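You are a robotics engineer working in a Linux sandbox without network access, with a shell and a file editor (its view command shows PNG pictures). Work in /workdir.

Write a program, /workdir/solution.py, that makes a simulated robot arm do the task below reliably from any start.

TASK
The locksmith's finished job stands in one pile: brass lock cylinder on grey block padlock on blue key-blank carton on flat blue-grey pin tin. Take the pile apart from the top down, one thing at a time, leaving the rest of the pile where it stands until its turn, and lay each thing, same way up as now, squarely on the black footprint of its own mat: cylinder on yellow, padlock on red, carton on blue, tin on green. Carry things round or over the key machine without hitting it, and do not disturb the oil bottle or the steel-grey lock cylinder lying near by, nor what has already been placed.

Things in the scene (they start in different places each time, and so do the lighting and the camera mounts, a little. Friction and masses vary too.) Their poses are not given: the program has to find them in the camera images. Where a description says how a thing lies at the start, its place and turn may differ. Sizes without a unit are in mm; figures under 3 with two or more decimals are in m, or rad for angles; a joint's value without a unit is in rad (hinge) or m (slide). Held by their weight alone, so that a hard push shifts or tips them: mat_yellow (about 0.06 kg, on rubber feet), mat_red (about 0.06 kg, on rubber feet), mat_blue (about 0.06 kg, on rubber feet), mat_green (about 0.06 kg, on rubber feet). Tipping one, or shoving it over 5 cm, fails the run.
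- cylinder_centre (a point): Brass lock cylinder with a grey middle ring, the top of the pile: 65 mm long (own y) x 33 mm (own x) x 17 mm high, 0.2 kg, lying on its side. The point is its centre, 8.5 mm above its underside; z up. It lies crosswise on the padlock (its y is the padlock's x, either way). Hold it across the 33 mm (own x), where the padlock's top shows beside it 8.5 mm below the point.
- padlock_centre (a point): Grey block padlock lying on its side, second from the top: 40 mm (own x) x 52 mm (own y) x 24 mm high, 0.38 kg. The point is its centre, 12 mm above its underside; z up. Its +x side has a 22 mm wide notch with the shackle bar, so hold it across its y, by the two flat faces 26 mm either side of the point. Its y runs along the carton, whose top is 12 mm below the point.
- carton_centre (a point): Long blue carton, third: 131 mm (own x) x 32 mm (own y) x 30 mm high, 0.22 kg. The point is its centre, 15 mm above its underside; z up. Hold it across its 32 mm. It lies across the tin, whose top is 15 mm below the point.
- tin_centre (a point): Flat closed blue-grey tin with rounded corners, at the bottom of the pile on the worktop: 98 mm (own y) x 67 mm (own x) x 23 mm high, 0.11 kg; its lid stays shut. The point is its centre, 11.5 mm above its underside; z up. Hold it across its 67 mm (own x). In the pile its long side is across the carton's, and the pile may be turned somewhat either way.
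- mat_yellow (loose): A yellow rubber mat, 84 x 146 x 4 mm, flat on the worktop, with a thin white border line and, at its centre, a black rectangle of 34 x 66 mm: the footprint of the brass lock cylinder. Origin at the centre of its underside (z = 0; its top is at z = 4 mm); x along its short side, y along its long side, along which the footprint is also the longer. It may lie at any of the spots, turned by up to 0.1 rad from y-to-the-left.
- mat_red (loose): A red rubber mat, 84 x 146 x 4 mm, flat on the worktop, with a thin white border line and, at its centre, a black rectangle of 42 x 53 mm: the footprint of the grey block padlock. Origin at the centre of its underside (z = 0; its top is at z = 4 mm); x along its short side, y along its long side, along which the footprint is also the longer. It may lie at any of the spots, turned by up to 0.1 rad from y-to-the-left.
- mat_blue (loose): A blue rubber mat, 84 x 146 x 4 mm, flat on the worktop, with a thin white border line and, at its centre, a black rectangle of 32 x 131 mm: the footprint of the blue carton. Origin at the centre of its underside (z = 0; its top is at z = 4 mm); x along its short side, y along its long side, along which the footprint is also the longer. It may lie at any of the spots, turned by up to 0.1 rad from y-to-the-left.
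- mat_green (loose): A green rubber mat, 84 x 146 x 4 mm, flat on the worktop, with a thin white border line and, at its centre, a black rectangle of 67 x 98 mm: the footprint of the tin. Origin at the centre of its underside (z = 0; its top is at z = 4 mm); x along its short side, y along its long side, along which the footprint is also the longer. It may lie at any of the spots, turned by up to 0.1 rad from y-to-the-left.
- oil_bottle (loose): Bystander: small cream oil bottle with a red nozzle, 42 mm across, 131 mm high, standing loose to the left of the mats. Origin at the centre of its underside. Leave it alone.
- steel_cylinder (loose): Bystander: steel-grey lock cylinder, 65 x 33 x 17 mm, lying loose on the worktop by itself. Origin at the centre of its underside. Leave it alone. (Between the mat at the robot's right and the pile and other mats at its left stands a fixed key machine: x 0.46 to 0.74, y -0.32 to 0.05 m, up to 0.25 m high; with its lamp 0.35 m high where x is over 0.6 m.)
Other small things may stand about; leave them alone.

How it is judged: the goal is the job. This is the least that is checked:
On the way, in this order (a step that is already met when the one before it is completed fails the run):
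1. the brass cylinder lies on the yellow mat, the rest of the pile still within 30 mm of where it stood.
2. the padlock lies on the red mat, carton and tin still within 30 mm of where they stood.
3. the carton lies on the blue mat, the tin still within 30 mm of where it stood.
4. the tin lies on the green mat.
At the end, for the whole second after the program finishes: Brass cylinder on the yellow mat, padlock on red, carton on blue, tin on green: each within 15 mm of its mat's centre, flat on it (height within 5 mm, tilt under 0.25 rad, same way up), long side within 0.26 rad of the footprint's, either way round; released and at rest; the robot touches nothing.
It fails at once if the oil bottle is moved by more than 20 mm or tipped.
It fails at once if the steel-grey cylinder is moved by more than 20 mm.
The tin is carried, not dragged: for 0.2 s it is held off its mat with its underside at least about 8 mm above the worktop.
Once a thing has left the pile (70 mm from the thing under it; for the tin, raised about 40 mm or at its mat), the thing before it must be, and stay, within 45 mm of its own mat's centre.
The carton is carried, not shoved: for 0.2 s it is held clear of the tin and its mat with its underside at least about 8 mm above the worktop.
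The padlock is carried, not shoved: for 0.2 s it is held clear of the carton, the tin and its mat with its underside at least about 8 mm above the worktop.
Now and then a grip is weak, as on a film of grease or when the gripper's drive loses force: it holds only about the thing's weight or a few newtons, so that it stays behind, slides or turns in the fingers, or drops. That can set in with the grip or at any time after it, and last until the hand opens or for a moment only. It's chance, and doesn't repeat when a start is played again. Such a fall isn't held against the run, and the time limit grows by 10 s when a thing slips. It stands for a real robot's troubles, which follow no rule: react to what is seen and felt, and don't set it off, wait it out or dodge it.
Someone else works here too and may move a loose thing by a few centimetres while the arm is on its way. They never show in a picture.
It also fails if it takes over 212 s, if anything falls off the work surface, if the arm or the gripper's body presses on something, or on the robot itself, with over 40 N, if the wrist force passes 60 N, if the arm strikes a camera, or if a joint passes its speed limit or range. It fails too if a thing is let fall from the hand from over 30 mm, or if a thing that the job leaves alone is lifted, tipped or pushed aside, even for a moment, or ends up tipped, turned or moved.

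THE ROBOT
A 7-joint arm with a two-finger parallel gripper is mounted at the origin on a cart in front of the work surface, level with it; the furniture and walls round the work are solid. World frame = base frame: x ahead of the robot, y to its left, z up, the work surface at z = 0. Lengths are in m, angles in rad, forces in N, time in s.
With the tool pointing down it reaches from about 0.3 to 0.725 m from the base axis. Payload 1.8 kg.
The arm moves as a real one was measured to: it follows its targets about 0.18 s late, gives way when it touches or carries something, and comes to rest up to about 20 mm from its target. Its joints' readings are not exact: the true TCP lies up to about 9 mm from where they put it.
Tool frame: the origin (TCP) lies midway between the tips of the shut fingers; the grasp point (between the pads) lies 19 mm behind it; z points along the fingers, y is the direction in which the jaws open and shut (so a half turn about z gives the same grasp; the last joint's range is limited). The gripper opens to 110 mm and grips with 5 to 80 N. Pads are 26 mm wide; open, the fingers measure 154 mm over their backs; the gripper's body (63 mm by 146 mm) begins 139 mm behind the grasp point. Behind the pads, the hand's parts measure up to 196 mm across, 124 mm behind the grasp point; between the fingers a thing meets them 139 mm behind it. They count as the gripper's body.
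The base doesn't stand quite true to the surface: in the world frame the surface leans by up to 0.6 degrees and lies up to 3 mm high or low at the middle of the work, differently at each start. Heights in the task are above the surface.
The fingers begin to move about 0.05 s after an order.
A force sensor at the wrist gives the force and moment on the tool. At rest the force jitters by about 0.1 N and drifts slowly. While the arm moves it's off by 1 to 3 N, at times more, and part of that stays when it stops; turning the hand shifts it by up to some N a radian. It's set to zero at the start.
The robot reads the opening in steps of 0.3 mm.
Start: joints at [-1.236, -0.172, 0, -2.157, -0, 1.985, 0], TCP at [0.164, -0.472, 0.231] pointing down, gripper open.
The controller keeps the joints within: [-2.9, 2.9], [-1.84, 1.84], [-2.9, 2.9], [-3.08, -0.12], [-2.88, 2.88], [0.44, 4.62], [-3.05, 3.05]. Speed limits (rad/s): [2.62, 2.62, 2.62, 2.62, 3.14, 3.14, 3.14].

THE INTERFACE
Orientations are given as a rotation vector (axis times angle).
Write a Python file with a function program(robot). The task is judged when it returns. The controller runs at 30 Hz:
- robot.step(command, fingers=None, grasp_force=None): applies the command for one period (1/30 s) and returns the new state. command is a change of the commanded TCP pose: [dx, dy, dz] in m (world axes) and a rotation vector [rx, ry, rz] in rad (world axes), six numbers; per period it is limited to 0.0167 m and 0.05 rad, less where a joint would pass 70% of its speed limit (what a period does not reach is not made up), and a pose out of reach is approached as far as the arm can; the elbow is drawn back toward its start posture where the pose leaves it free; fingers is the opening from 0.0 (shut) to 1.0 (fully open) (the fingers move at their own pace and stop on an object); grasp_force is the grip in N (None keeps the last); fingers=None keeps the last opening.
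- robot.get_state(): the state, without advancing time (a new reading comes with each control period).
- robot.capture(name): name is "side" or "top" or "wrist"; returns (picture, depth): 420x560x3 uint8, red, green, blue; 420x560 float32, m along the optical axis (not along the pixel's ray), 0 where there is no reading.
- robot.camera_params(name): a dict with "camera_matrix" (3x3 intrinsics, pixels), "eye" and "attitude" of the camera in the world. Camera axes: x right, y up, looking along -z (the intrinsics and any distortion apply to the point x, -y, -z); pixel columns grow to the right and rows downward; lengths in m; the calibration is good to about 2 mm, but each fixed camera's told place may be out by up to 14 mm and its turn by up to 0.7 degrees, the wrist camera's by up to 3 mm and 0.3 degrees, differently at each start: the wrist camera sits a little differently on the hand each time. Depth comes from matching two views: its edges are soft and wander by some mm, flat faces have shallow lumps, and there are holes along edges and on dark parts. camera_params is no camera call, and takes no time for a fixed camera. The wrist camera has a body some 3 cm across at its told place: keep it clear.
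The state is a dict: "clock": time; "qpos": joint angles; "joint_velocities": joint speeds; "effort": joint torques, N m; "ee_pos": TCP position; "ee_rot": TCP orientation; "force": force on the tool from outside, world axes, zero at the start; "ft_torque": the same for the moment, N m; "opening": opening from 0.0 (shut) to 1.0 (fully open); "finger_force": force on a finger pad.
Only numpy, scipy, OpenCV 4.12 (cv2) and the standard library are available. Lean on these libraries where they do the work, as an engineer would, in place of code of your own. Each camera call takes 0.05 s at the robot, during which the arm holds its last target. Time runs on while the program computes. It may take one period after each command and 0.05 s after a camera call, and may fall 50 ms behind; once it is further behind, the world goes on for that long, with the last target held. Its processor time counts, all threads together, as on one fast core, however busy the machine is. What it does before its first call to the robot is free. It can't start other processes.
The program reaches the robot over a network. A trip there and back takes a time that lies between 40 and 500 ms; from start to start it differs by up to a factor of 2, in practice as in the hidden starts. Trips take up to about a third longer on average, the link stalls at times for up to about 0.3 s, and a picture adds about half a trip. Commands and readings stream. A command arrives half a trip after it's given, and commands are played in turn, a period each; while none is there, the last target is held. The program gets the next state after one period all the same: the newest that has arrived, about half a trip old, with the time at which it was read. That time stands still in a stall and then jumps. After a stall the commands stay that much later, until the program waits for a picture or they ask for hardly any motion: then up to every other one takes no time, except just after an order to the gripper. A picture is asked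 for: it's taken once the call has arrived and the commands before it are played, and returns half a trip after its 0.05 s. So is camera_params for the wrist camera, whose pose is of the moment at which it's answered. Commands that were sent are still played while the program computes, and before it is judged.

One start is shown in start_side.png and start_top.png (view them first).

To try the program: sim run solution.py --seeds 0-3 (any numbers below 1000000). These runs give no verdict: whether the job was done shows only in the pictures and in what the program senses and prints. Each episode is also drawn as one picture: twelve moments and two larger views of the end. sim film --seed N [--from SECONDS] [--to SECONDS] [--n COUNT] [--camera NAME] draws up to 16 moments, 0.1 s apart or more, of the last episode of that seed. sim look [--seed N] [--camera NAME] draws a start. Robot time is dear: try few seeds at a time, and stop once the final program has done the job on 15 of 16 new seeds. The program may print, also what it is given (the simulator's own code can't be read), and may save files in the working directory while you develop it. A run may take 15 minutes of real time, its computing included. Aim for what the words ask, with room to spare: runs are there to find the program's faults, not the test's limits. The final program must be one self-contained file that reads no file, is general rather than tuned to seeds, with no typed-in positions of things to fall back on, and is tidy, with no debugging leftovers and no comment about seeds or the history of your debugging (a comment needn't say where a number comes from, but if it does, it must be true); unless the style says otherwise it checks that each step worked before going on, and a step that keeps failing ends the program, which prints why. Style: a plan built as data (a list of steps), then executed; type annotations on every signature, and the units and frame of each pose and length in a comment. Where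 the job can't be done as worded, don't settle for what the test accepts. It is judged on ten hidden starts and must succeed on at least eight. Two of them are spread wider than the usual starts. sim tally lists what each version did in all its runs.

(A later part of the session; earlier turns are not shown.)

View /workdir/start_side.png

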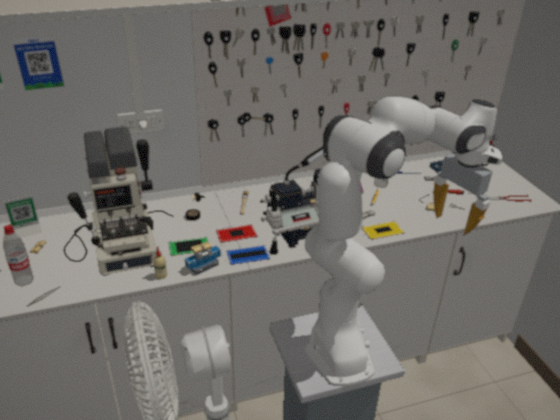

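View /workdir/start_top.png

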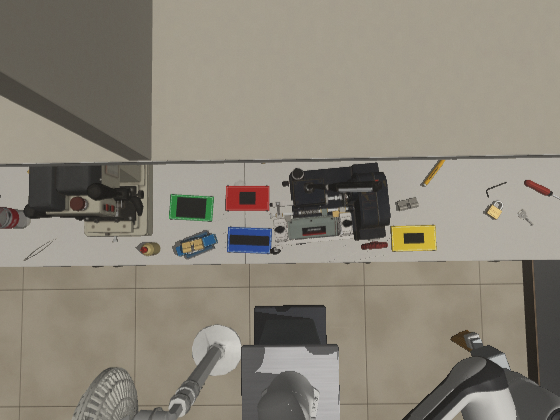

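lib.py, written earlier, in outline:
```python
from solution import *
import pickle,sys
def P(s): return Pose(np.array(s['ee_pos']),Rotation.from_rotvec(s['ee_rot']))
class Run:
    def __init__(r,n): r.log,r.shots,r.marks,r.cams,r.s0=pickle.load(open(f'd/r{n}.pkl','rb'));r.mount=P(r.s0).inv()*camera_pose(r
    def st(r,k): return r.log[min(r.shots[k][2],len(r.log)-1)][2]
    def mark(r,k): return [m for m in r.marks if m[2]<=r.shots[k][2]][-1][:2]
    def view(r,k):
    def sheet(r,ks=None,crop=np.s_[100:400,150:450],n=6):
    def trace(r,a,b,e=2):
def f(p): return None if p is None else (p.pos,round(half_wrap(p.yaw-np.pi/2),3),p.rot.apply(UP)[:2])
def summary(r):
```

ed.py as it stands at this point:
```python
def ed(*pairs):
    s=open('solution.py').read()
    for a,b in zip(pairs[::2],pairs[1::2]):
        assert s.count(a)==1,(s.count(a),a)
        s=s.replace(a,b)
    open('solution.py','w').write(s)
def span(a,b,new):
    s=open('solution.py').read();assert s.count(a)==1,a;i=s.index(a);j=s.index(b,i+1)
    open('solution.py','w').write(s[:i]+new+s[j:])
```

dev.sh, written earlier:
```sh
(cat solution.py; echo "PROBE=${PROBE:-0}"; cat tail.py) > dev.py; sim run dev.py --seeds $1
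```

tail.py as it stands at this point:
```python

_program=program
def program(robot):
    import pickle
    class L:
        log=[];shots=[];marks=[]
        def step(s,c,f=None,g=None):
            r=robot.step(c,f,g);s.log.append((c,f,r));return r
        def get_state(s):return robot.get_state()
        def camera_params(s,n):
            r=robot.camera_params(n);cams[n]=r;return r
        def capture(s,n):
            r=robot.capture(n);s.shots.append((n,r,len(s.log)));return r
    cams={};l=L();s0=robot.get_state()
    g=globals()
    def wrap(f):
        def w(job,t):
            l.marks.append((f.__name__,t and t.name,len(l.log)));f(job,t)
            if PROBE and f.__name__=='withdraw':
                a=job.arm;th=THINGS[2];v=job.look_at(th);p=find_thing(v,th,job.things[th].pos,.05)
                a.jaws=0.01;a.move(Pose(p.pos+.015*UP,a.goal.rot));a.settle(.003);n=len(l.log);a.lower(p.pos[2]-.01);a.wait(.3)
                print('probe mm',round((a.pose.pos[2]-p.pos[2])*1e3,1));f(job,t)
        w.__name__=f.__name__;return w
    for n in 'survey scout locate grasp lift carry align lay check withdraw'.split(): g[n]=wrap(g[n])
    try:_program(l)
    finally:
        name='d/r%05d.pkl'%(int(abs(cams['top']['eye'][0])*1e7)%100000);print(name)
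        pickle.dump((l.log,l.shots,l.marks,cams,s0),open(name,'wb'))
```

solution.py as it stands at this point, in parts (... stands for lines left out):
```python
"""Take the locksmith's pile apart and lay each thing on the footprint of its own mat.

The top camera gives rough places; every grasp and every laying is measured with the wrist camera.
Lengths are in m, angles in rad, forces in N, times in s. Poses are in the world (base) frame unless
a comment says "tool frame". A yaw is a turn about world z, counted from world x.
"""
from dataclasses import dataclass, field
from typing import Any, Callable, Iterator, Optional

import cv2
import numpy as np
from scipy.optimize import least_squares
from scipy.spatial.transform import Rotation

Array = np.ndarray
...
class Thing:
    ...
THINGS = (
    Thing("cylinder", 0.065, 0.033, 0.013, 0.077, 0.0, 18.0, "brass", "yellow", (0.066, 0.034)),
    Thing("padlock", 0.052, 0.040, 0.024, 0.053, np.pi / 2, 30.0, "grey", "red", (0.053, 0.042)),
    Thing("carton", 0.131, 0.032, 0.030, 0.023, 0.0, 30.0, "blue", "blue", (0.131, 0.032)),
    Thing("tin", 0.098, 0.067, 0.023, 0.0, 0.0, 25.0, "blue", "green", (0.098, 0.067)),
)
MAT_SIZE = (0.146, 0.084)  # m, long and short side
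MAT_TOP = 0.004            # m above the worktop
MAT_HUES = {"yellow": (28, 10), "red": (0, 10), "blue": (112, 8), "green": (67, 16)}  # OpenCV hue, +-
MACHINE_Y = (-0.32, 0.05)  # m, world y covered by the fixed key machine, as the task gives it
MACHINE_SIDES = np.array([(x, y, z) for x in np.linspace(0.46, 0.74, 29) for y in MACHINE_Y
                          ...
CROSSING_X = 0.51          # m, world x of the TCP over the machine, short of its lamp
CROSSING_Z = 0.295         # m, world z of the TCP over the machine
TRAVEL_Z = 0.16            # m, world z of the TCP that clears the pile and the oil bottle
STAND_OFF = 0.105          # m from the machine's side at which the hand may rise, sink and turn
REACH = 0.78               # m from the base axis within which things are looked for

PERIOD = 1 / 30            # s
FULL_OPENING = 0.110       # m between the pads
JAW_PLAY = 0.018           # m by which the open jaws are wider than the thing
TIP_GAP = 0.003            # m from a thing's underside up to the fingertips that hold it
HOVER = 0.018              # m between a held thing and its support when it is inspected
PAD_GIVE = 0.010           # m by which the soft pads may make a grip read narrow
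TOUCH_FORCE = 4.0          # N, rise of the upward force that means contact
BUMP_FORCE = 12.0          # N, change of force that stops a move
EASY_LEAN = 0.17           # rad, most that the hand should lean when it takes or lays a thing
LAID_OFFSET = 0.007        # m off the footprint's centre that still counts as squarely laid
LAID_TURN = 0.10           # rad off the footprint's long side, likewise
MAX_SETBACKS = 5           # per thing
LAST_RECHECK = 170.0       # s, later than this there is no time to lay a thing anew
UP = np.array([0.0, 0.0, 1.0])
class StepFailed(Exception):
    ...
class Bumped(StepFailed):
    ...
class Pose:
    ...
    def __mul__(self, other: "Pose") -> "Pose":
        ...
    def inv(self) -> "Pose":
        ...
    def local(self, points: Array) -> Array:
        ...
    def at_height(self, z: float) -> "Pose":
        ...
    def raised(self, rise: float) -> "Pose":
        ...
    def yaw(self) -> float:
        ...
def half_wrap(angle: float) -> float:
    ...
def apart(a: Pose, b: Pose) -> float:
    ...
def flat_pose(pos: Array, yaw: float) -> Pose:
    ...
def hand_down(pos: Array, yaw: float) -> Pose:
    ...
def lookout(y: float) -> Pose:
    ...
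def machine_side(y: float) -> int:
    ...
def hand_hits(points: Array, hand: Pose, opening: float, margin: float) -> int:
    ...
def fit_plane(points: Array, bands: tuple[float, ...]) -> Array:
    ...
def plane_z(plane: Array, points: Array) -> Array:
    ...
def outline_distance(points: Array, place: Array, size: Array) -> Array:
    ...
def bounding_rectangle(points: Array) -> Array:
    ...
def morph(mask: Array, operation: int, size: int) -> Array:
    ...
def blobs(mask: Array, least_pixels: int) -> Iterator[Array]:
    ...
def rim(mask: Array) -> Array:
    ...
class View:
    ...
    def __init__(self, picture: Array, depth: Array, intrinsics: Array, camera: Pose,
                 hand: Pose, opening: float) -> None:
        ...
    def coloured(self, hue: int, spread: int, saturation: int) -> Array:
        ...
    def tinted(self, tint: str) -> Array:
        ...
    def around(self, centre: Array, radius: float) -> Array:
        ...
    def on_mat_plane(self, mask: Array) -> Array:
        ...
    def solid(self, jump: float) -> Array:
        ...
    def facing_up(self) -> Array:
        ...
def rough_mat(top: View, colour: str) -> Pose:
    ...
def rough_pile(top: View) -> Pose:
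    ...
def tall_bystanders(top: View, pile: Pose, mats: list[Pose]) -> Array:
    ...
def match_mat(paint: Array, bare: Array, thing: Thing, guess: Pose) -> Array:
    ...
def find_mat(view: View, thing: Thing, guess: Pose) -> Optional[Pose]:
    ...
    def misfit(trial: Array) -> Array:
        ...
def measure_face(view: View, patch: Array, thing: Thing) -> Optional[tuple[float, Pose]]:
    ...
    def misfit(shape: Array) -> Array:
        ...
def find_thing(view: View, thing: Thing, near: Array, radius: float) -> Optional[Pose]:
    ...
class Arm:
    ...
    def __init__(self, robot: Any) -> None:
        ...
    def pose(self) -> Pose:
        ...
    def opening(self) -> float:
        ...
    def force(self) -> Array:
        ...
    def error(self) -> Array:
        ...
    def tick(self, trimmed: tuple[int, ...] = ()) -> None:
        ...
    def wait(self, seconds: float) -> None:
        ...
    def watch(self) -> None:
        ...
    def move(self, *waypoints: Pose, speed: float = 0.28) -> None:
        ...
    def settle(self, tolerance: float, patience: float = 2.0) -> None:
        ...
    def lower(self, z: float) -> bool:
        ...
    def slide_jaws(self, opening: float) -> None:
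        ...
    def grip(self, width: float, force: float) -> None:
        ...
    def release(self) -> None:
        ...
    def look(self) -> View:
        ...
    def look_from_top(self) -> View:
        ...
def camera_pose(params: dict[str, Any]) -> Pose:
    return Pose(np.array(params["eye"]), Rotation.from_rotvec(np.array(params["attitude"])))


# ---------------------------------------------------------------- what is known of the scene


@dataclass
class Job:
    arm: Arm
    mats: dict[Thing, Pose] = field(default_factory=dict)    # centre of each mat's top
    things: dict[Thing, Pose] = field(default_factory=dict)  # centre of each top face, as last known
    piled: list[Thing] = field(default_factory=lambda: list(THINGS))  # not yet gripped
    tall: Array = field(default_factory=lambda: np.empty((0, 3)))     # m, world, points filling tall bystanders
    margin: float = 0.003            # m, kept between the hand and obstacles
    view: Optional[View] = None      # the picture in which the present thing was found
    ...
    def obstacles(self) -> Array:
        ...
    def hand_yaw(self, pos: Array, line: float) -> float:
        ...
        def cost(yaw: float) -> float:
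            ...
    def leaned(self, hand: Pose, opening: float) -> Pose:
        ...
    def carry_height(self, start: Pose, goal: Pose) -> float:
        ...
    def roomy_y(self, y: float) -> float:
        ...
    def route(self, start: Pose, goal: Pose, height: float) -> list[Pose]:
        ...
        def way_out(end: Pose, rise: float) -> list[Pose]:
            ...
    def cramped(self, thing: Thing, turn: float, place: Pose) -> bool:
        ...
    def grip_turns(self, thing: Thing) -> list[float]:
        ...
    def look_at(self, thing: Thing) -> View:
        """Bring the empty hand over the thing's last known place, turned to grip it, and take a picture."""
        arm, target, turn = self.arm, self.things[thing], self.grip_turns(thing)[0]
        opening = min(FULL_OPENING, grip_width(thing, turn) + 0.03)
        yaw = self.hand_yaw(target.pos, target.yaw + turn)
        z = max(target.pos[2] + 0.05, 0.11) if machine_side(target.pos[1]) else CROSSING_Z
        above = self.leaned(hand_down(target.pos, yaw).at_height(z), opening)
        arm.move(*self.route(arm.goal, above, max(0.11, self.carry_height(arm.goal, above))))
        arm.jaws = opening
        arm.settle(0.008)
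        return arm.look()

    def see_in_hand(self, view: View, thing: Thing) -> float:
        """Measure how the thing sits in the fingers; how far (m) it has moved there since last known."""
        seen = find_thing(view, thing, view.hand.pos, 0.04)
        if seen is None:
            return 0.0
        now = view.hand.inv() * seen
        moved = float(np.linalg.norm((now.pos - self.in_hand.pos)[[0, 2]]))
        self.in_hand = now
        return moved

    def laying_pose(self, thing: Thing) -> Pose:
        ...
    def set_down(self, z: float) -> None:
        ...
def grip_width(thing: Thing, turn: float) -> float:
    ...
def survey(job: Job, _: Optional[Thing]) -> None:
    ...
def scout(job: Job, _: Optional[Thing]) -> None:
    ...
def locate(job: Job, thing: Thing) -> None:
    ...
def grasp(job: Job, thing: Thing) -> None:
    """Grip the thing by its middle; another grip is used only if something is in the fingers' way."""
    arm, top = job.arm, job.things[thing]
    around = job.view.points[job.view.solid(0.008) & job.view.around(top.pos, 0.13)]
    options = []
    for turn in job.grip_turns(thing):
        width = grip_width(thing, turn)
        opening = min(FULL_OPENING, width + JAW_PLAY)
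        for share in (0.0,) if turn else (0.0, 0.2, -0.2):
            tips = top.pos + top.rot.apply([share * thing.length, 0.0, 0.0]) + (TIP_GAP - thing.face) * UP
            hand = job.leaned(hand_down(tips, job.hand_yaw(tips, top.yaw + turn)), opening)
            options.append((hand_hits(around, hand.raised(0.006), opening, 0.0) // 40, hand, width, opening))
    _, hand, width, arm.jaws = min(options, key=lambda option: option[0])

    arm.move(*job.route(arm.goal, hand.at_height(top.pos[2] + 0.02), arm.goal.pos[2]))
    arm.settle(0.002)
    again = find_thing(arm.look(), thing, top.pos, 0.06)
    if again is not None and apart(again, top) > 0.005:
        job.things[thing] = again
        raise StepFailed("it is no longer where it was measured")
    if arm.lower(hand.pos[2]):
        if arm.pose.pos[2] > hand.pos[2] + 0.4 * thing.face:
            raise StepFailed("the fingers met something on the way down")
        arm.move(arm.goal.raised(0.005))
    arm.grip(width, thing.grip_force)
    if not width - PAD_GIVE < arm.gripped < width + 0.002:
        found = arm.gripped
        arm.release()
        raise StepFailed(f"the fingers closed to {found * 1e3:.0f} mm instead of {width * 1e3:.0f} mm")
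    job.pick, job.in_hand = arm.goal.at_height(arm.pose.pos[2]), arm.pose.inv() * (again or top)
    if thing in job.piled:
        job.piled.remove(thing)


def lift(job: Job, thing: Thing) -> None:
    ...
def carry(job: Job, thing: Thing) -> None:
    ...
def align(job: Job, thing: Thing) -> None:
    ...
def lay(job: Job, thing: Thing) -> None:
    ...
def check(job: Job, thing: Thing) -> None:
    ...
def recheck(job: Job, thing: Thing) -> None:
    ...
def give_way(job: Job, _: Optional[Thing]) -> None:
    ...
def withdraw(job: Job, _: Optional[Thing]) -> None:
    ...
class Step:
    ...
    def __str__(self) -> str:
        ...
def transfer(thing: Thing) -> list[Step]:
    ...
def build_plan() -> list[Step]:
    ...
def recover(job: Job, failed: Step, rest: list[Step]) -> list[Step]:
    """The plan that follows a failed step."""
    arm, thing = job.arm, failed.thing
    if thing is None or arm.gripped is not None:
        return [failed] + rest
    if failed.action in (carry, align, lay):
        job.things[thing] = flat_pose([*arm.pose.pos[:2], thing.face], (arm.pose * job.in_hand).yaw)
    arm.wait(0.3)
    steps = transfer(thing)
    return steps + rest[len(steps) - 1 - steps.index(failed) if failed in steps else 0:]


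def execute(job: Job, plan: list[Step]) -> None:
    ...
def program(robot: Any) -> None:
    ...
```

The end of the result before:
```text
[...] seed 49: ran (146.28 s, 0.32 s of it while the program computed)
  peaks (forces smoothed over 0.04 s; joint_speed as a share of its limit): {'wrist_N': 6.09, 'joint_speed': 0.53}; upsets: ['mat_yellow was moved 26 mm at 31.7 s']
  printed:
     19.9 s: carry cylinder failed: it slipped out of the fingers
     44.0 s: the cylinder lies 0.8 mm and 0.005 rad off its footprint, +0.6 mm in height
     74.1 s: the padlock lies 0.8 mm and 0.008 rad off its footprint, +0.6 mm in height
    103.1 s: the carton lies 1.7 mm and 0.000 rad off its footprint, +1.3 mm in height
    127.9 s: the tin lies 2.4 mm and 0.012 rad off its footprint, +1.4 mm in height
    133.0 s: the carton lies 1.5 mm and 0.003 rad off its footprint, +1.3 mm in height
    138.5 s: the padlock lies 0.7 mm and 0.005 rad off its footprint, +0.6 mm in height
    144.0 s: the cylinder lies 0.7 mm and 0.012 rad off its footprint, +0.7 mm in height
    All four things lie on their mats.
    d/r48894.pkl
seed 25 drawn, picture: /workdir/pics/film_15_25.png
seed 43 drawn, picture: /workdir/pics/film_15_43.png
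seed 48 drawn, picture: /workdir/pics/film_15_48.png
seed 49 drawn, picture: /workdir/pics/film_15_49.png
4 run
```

```bash
cd /workdir; python3 -c "
from lib import *
r=Run('48894');r.sheet(list(range(3,15)),np.s_[40:400,120:480],6);r.trace(15.5,20.3,3);inhand(r);summary(r)" | head -90; sim film --seed 49 --from 18.8 --to 20.5 --n 12 --camera wrist
```

View /workdir/m.png

```text
15.51 [620.  341.1  96.4] [0.002 0.001] [ 0.4 -0.1  0. ] cmd 51.0 open 51.0 ff 0.0
15.61 [620.6 341.4  96.1] [0.002 0.001] [ 0.6  0.1 -0.1] cmd 51.0 open 51.0 ff 0.0
15.71 [620.8 341.5  95.7] [0.002 0.001] [ 0.3 -0.1  0.1] cmd 51.0 open 51.0 ff 0.0
15.80 [620.7 341.5  94.9] [0.001 0.001] [ 0.3 -0.4 -0.2] cmd 51.0 open 51.0 ff 0.0
15.89 [620.4 341.4  94. ] [-0.  0.] [ 0.3 -0.4  0.1] cmd 51.0 open 51.0 ff 0.0
16.00 [620.1 341.2  92.9] [-0.001 -0.001] [ 0.4 -0.1 -0.3] cmd 51.0 open 51.0 ff 0.0
16.10 [620.  341.2  92. ] [-0.002 -0.001] [ 0.3 -0.2 -0.1] cmd 51.0 open 51.0 ff 0.0
16.21 [620.1 341.3  91.1] [-0.002 -0.001] [ 0.1  0.4 -0.1] cmd 51.0 open 51.0 ff 0.0
16.31 [620.4 341.4  90.4] [-0.002 -0.001] [-0.   0.2 -0.3] cmd 51.0 open 51.0 ff 0.0
16.40 [620.8 341.6  89.8] [-0.001 -0.   ] [0.1 0.2 0.1] cmd 51.0 open 51.0 ff 0.0
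16.51 [621.2 341.9  89.1] [0. 0.] [-0.  -0.1  0.1] cmd 51.0 open 51.0 ff 0.0
16.61 [621.6 342.   88.5] [0.001 0.001] [ 0.3 -0.1 -0. ] cmd 46.2 open 51.0 ff 0.0
16.71 [621.8 342.2  87.8] [0.001 0.001] [ 0.5  0.4 -0. ] cmd 41.4 open 51.0 ff 0.0
16.81 [622.  342.2  87.2] [0.001 0.001] [ 0.   0.  -0.1] cmd 36.6 open 50.1 ff 0.0
16.91 [622.  342.2  86.8] [0.001 0.001] [0.  0.  0.1] cmd 31.8 open 46.1 ff 0.0
17.00 [622.  342.2  86.7] [0.001 0.001] [ 0.2 -0.  -0.1] cmd 27.0 open 41.6 ff 0.0
17.10 [622.  342.2  86.7] [0.001 0.001] [-0.1 -0.3  0.4] cmd 0.0 open 37.0 ff 0.3
17.21 [621.9 342.3  86.6] [0.001 0.001] [ 0.3  0.3 -0.1] cmd 0.0 open 31.8 ff 0.9
17.31 [622.  342.3  86.6] [0.001 0.001] [ 0.1 -0.1  0.1] cmd 0.0 open 29.6 ff 18.0
17.41 [622.  342.3  86.6] [0.001 0.001] [ 0.1 -0.1  0.1] cmd 0.0 open 29.6 ff 18.0
17.51 [622.  342.3  86.6] [0.001 0.001] [0.2 0.  0.1] cmd 0.0 open 29.6 ff 18.0
17.60 [622.  342.3  86.6] [0.001 0.001] [0.1 0.1 0.1] cmd 0.0 open 29.6 ff 18.0
17.70 [622.  342.3  86.6] [0.001 0.001] [ 0.1 -0.1  0.1] cmd 0.0 open 29.6 ff 18.0
17.81 [622.6 342.7  87.4] [0.003 0.002] [ 0.2  0.2 -2.9] cmd 0.0 open 29.6 ff 18.0
17.90 [625.2 344.   90.8] [0.009 0.005] [-0.   0.4 -3. ] cmd 0.0 open 29.6 ff 18.0
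18.01 [628.5 345.7  97.4] [0.017 0.009] [ 0.3  0.3 -1.9] cmd 0.0 open 29.6 ff 18.0
18.11 [629.7 346.4 102. ] [0.021 0.012] [ 0.1  0.7 -1.3] cmd 0.0 open 29.6 ff 18.0
18.20 [629.7 346.4 103.8] [0.022 0.012] [ 0.2 -0.  -2.1] cmd 0.0 open 29.6 ff 18.0
18.31 [628.2 345.7 103.7] [0.018 0.01 ] [ 0.4 -0.2 -1.4] cmd 0.0 open 29.6 ff 18.0
18.40 [626.2 344.5 103. ] [0.012 0.006] [ 0.7 -0.1 -2.7] cmd 0.0 open 29.6 ff 18.0
18.51 [623.7 343.2 102.5] [0.005 0.002] [ 0.6  0.1 -2.4] cmd 0.0 open 29.6 ff 18.0
18.61 [621.7 342.1 102.7] [-0.    -0.001] [ 0.4 -0.1 -2.4] cmd 0.0 open 29.6 ff 18.0
18.71 [620.6 341.4 103.9] [-0.003 -0.002] [ 0.2  0.5 -2. ] cmd 0.0 open 29.6 ff 18.0
18.81 [620.2 341.1 105.5] [-0.003 -0.002] [ 0.7  0.2 -2. ] cmd 0.0 open 29.6 ff 18.0
19.21 [620.  341.1 107. ] [-0.003 -0.002] [ 0.2 -0.4 -2.2] cmd 0.0 open 29.6 ff 18.0
19.31 [620. 341. 107.] [-0.003 -0.002] [ 0.  -0.2 -2.2] cmd 0.0 open 29.6 ff 18.0
19.41 [620. 341. 107.] [-0.003 -0.002] [ 0.2 -0.3 -2.1] cmd 0.0 open 29.6 ff 18.0
19.51 [620. 341. 107.] [-0.003 -0.002] [ 0.4 -0.  -2.2] cmd 0.0 open 29.6 ff 18.0
19.61 [619.3 340.6 108.3] [-0.004 -0.003] [-0.3  0.1 -3.5] cmd 0.0 open 29.6 ff 18.0
19.71 [618.3 339.8 114.7] [-0.007 -0.005] [-0.6 -0.6 -3.7] cmd 0.0 open 29.6 ff 18.0
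19.81 [618.4 338.4 126.5] [-0.007 -0.006] [ 1.  -0.1  0.4] cmd 0.0 open 28.1 ff 19.6
19.90 [620.3 333.8 138.7] [-0.    -0.005] [ 0.3 -0.6  1.7] cmd 0.0 open 5.5 ff 0.0
20.01 [623.8 323.  149. ] [ 0.007 -0.005] [-0.   0.2  2.6] cmd 0.0 open 0.6 ff 0.0
20.11 [624.8 310.2 151.9] [ 0.006 -0.007] [ 0.3 -0.4  0.8] cmd 0.0 open 0.6 ff 0.0
20.21 [623.6 300.9 151. ] [-0.001 -0.01 ] [ 0.2 -0.4  0.4] cmd 0.0 open 0.6 ff 0.0
5 lift cylinder [ -1.8   0.9 -10.8] (-0.024, array([-0.01, -0.3 ]))
8 lift cylinder [-1.2  1.1 -9.9] (-0.035, array([-0.18, -0.42]))
9 align cylinder [-1.9 -0.3 -9.2] (-0.029, array([-0.18, -0.41]))
10 align cylinder None None
14 lift padlock [ -0.4   2.3 -21.1] (-0.022, array([-0.01,  0.02]))
15 align padlock [ -0.5   2.2 -21.2] (-0.02, array([-0.01,  0.02]))
16 align padlock [ -0.6   2.2 -21.2] (-0.025, array([-0.01,  0.02]))
20 lift carton [ -2.3   1.5 -28. ] (-0.004, array([-0.01,  0.01]))
21 align carton [ -2.    1.3 -28. ] (-0.003, array([-0.01,  0.01]))
22 align carton [ -2.1   1.2 -28. ] (-0.002, array([-0.01,  0.01]))
26 lift tin [ -2.9   1.7 -21.2] (-0.014, array([-0.01,  0.01]))
27 align tin [ -2.8   1.7 -21.3] (-0.015, array([-0.01,  0.01]))
28 align tin [ -2.9   1.7 -21.3] (-0.008, array([-0.01,  0.01]))
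scout    None 0.4 +6.7 Fmax 3.4 open 110.0 ff 0
locate   cylinder 7.2 +3.1 Fmax 2.8 open 63.0 ff 0
grasp    cylinder 10.4 +6.9 Fmax 1.3 open 29.6 ff 18
lift     cylinder 17.3 +1.9 Fmax 3.4 open 29.6 ff 18
carry    cylinder 19.2 +0.9 Fmax 4.2 open 0.6 ff 0
locate   cylinder 20.2 +2.3 Fmax 2.0 open 63.0 ff 0
grasp    cylinder 22.5 +5.3 Fmax 1.9 open 26.9 ff 18
lift     cylinder 27.9 +1.7 Fmax 2.9 open 25.7 ff 18
carry    cylinder 29.6 +5.0 Fmax 4.4 open 25.7 ff 18
align    cylinder 34.6 +4.1 Fmax 3.7 open 25.7 ff 18
lay      cylinder 38.8 +2.5 Fmax 3.6 open 48.6 ff 0
check    cylinder 41.3 +2.6 Fmax 3.6 open 63.0 ff 0
locate   padlock 44.0 +5.1 Fmax 2.9 open 70.0 ff 0
grasp    padlock 49.2 +5.6 Fmax 1.7 open 36.4 ff 30
lift     padlock 54.8 +2.0 Fmax 4.9 open 36.4 ff 30
carry    padlock 56.8 +5.5 Fmax 8.0 open 36.4 ff 30
align    padlock 62.3 +4.3 Fmax 5.4 open 36.4 ff 30
lay      padlock 66.7 +2.6 Fmax 4.3 open 58.7 ff 0
check    padlock 69.3 +4.8 Fmax 2.5 open 81.9 ff 0
locate   carton 74.2 +7.0 Fmax 4.5 open 62.0 ff 0
grasp    carton 81.2 +6.2 Fmax 2.5 open 28.7 ff 30
lift     carton 87.4 +1.9 Fmax 3.7 open 28.7 ff 30
carry    carton 89.4 +4.3 Fmax 4.1 open 28.7 ff 30
align    carton 93.7 +4.1 Fmax 2.9 open 28.7 ff 30
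lay      carton 97.8 +2.7 Fmax 4.8 open 45.2 ff 0
check    carton 100.5 +2.5 Fmax 2.8 open 62.0 ff 0
locate   tin 103.1 +5.6 Fmax 2.5 open 96.9 ff 0
grasp    tin 108.7 +6.1 Fmax 2.6 open 63.3 ff 25
lift     tin 114.8 +1.7 Fmax 3.2 open 63.3 ff 25
carry    tin 116.6 +2.3 Fmax 3.8 open 63.3 ff 25
align    tin 118.9 +2.6 Fmax 2.9 open 63.3 ff 25
lay      tin 121.5 +4.1 Fmax 4.9 open 85.6 ff 0
picture: /workdir/pics/part_2_49.png
```

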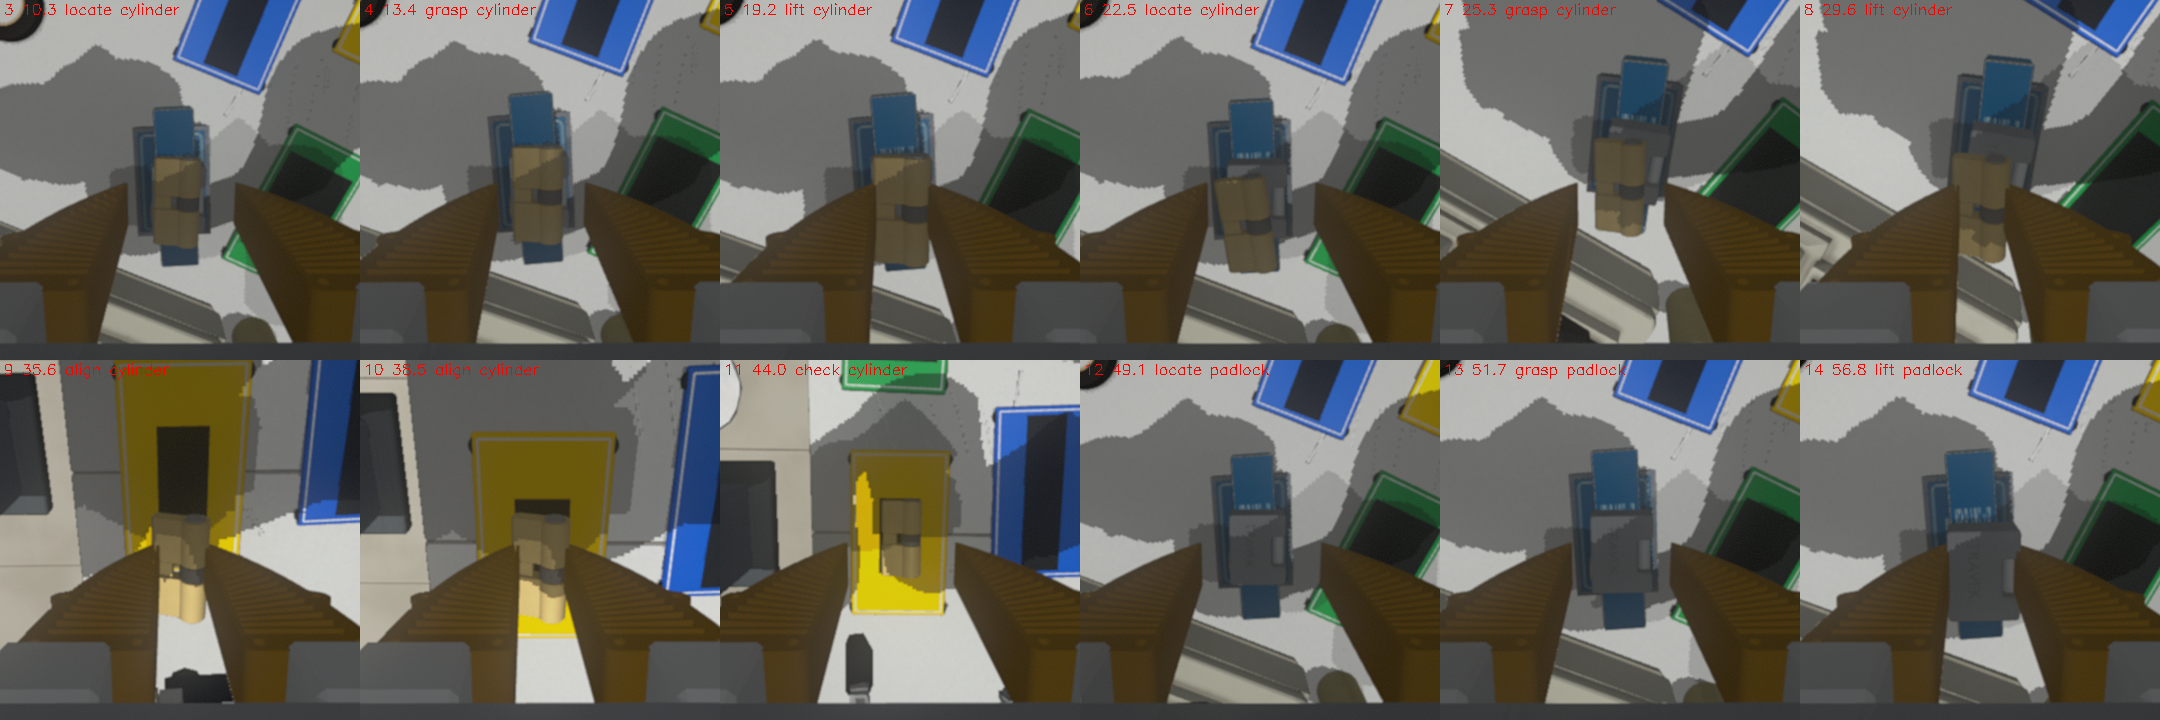

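```bash
cd /workdir; sim tally; sim film --seed 49 --from 19.4 --to 19.9 --n 6 --camera wrist
```

View /workdir/pics/part_3_49.png

```text
version 1, e0.py: 1 runs, on seeds 2; peak wrist force 0 N, highest fall 0 mm, largest shift of a thing to be left alone 1 mm
version 2, e1.py: 1 runs, on seeds 2; peak wrist force 2 N, highest fall 0 mm, largest shift of a thing to be left alone 2 mm
version 3, dev.py: 1 runs, on seeds 2; peak wrist force 3 N, highest fall 0 mm, largest shift of a thing to be left alone 2 mm
version 4, dev.py: 1 runs, on seeds 2; peak wrist force 19 N, highest fall 0 mm, largest shift of a thing to be left alone 2 mm
version 5, dev.py: 3 runs, on seeds 22,29,36; peak wrist force 34 N, highest fall 0 mm, largest shift of a thing to be left alone 1 mm
version 6, dev.py: 4 runs, on seeds 20,22,43,55; peak wrist force 41 N, highest fall 0 mm, largest shift of a thing to be left alone 1 mm
version 7, dev.py: 4 runs, on seeds 25,43,48-49; peak wrist force 6 N, highest fall 17 mm, largest shift of a thing to be left alone 2 mm
The program as it stands hasn't run.
picture: /workdir/pics/part_3_49.png
```

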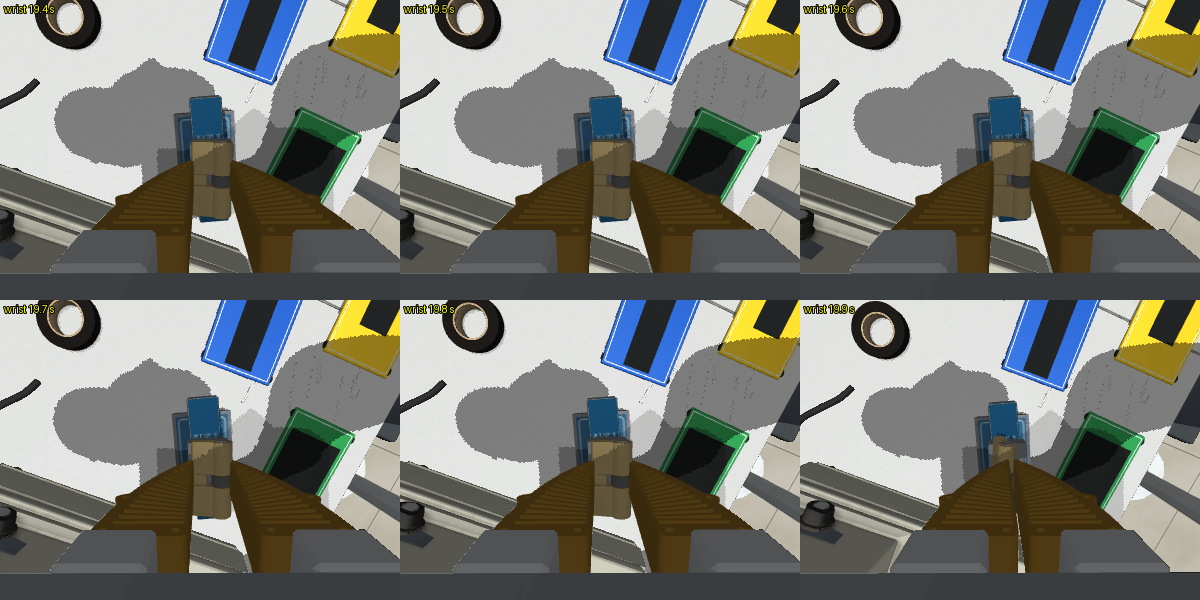

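```bash
cd /workdir; python3 - <<'E'
from ed import *
span('    around = job.view.points','    arm.move(*job.route(arm.goal, hand.at_h','''    hand, width, arm.jaws = job.choose_grip(thing)
''')
ed('''    def see_in_hand(''','''    def choose_grip(self, thing: Thing) -> tuple[Pose, float, float]:
        """TCP pose, gripped width (m) and opening (m): the most central grip that leaves the fingers room."""
        top, options = self.things[thing], []
        around = self.view.points[self.view.solid(0.008) & self.view.around(top.pos, 0.13)]
        for play, turn in product((JAW_PLAY, JAW_PLAY / 2), self.grip_turns(thing)):
            width = grip_width(thing, turn)
            opening = min(FULL_OPENING, width + play)
            for share in (0.0,) if turn else (0.0, 0.15, -0.15, 0.3, -0.3):
                tips = top.pos + top.rot.apply([share * thing.length, 0.0, 0.0]) + (self.tip_gap - thing.face) * UP
                hand = self.leaned(hand_down(tips, self.hand_yaw(tips, top.yaw + turn)), opening)
                options.append((hand, width, opening))
        return min(options, key=lambda grip: hand_hits(around, grip[0].raised(0.006), grip[2], 0.0) // 40)

    def see_in_hand(''',
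'from typing import','from itertools import product\nfrom typing import',
'TIP_GAP = 0.003            # m from a thing\'s underside up to the fingertips that hold it\n','',
'''    view: Optional[View] = None ''','''    tip_gap: float = 0.003           # m from a thing's underside up to the fingertips that hold it
    view: Optional[View] = None ''',
'''        found = arm.gripped
''','''        found = arm.gripped
        job.tip_gap += 0.0015 * np.sign(found - width)  # too wide: the tips caught the thing below
''',
'Grip the thing by its middle; another grip is used only if something is in the fingers\' way.','Come down over the thing, close the fingers, and feel that they hold its width.',
'''        job.things[thing] = flat_pose([*arm.pose.pos[:2], thing.face], (arm.pose * job.in_hand).yaw)
''','''        print(f"The {thing.name} fell; if it landed on another face of the same size, that goes unseen.")
        job.things[thing] = flat_pose([*arm.pose.pos[:2], TRAVEL_Z - LOOK_RISE], (arm.pose * job.in_hand).yaw)
''',
'target.pos[2] + 0.05, 0.11','target.pos[2] + LOOK_RISE, 0.11',
'HOVER = 0.018 ','LOOK_RISE = 0.05           # m from a thing\'s top up to the TCP when it is looked at\nHOVER = 0.018 ')
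s=open('tail.py').read()
s=s.replace("            r=robot.step(c,f,g);","""            m=s.marks[-1] if s.marks else ('',0,0)
            if DROP and m[0]=='carry' and m[1] not in done and len(s.log)-m[2]==DROP[m[1]]: done[m[1]]=(len(s.log),robot.get_state()['opening']+.06)
            for i,o in done.values():
                if len(s.log)<i+6:f=o
            r=robot.step(c,f,g);""").replace("cams={};","cams={};done={};")
open('tail.py','w').write(s)
E
sed -i 's/echo "PROBE=${PROBE:-0}"/echo "PROBE=${PROBE:-0};DROP=${DROP:-None}"/' dev.sh
DROP="dict(cylinder=40,padlock=35,carton=35,tin=30)" bash dev.sh 13,19; DROP="dict(cylinder=75,padlock=45,carton=45,tin=45)" bash dev.sh 10
```

```text
seed 13: stopped at 174.53 s: the program stopped with an error, or used up its computing time (174.53 s, 0.18 s of it while the program computed)
  peaks (forces smoothed over 0.04 s; joint_speed as a share of its limit): {'wrist_N': 10.28, 'joint_speed': 0.54}; upsets: ['mat_yellow was moved 32 mm at 8.4 s']
  printed:
    Traceback (most recent call last):
      File "/workdir/dev.py", line 966, in program
        pickle.dump((l.log,l.shots,l.marks,cams,s0),open(name,'wb'))
        ~~~~~~~~~~~^^^^^^^^^^^^^^^^^^^^^^^^^^^^^^^^^^^^^^^^^^^^^^^^^
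    OSError: [Errno 27] File too large
     18.0 s: carry cylinder failed: it slipped out of the fingers
    The cylinder fell; if it landed on another face of the same size, that goes unseen.
     34.5 s: lift cylinder failed: it slipped out of the fingers
     60.1 s: the cylinder lies 1.5 mm and 0.017 rad off its footprint, +0.8 mm in height
     74.2 s: carry padlock failed: it slipped out of the fingers
    The padlock fell; if it landed on another face of the same size, that goes unseen.
    103.5 s: the padlock lies 0.4 mm and 0.016 rad off its footprint, +0.6 mm in height
    116.0 s: carry carton failed: it slipped out of the fingers
    The carton fell; if it landed on another face of the same size, that goes unseen.
    126.8 s: locate carton failed: it is nowhere to be seen lying flat
    139.3 s: locate carton failed: it is nowhere to be seen lying flat
    151.0 s: locate carton failed: it is nowhere to be seen lying flat
    162.8 s: locate carton failed: it is nowhere to be seen lying flat
    174.4 s: locate carton failed: it is nowhere to be seen lying flat
    Stopped with the job unfinished: locate carton keeps failing: it is nowhere to be seen lying flat
    d/r07534.pkl
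seed 19: stopped at 159.81 s: the program stopped with an error, or used up its computing time (159.81 s, 0.37 s of it while the program computed)
  peaks (forces smoothed over 0.04 s; joint_speed as a share of its limit): {'wrist_N': 7.05, 'joint_speed': 0.56}
  printed:
    Traceback (most recent call last):
      File "/workdir/dev.py", line 966, in program
        pickle.dump((l.log,l.shots,l.marks,cams,s0),open(name,'wb'))
        ~~~~~~~~~~~^^^^^^^^^^^^^^^^^^^^^^^^^^^^^^^^^^^^^^^^^^^^^^^^^
    OSError: [Errno 27] File too large
     19.4 s: carry cylinder failed: it slipped out of the fingers
    The cylinder fell; if it landed on another face of the same size, that goes unseen.
     38.6 s: the cylinder lies 3.4 mm and 0.008 rad off its footprint, +0.7 mm in height
     50.3 s: carry padlock failed: it slipped out of the fingers
    The padlock fell; if it landed on another face of the same size, that goes unseen.
     91.8 s: the padlock lies 0.6 mm and 0.019 rad off its footprint, +0.6 mm in height
    107.8 s: carry carton failed: it slipped out of the fingers
    The carton fell; if it landed on another face of the same size, that goes unseen.
    118.7 s: locate carton failed: it is nowhere to be seen lying flat
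    129.2 s: locate carton failed: it is nowhere to be seen lying flat
    139.4 s: locate carton failed: it is nowhere to be seen lying flat
    149.7 s: locate carton failed: it is nowhere to be seen lying flat
    159.7 s: locate carton failed: it is nowhere to be seen lying flat
    Stopped with the job unfinished: locate carton keeps failing: it is nowhere to be seen lying flat
    d/r99923.pkl
seed 13 drawn, picture: /workdir/pics/film_17_13.png
seed 19 drawn, picture: /workdir/pics/film_17_19.png
2 run
seed 10: ran (95.72 s, 0.12 s of it while the program computed)
  peaks (forces smoothed over 0.04 s; joint_speed as a share of its limit): {'wrist_N': 3.87, 'joint_speed': 0.63}
  printed:
     22.2 s: carry cylinder failed: it slipped out of the fingers
    The cylinder fell; if it landed on another face of the same size, that goes unseen.
     38.2 s: locate cylinder failed: it is nowhere to be seen lying flat
     52.4 s: locate cylinder failed: it is nowhere to be seen lying flat
     66.3 s: locate cylinder failed: it is nowhere to be seen lying flat
     80.3 s: locate cylinder failed: it is nowhere to be seen lying flat
     94.3 s: locate cylinder failed: it is nowhere to be seen lying flat
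    Stopped with the job unfinished: locate cylinder keeps failing: it is nowhere to be seen lying flat
    d/r18447.pkl
seed 10 drawn, picture: /workdir/pics/film_18_10.png
1 run
```

```bash
cd /workdir; ls -la d; a=$(sim film --seed 13 --from 115.5 --to 121.5 --n 6 --camera wrist|cut -d' ' -f2); b=$(sim film --seed 19 --from 107.3 --to 113.3 --n 6 --camera wrist|cut -d' ' -f2); c=$(sim film --seed 10 --from 21.8 --to 26 --n 6 --camera wrist|cut -d' ' -f2); d=$(sim film --seed 13 --from 20 --to 35 --n 6 --camera wrist|cut -d' ' -f2); python3 -c "
import cv2,numpy as np
i=[cv2.imread(x) for x in '$a $b $c $d'.split()];cv2.imwrite('m.png',cv2.resize(np.vstack([np.hstack(i[:2]),np.hstack(i[2:])]),None,fx=.83,fy=.83))"
```

View /workdir/m.png

```text
total 716344
drwxr-xr-x 2 agent agent     4096 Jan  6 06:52 .
drwxr-xr-x 4 agent agent     4096 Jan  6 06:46 ..
-rw-r--r-- 1 agent agent  4941015 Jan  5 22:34 e0.pkl
-rw-r--r-- 1 agent agent 18678368 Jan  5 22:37 e1.pkl
-rw-r--r-- 1 agent agent 67108864 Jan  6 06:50 r07534.pkl
-rw-r--r-- 1 agent agent 51448251 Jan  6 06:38 r08020.pkl
-rw-r--r-- 1 agent agent 51582121 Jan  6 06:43 r08746.pkl
-rw-r--r-- 1 agent agent 52601283 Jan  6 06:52 r18447.pkl
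-rw-r--r-- 1 agent agent 51386228 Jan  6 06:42 r27592.pkl
-rw-r--r-- 1 agent agent 49783306 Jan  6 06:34 r32801.pkl
-rw-r--r-- 1 agent agent 56805423 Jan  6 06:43 r48894.pkl
-rw-r--r-- 1 agent agent 49806638 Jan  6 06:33 r53278.pkl
-rw-r--r-- 1 agent agent 51399122 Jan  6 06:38 r53843.pkl
-rw-r--r-- 1 agent agent 51430445 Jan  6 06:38 r76440.pkl
-rw-r--r-- 1 agent agent 58134991 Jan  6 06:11 r90110.pkl
-rw-r--r-- 1 agent agent 51281216 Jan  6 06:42 r91140.pkl
-rw-r--r-- 1 agent agent 67108864 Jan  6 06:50 r99923.pkl
```

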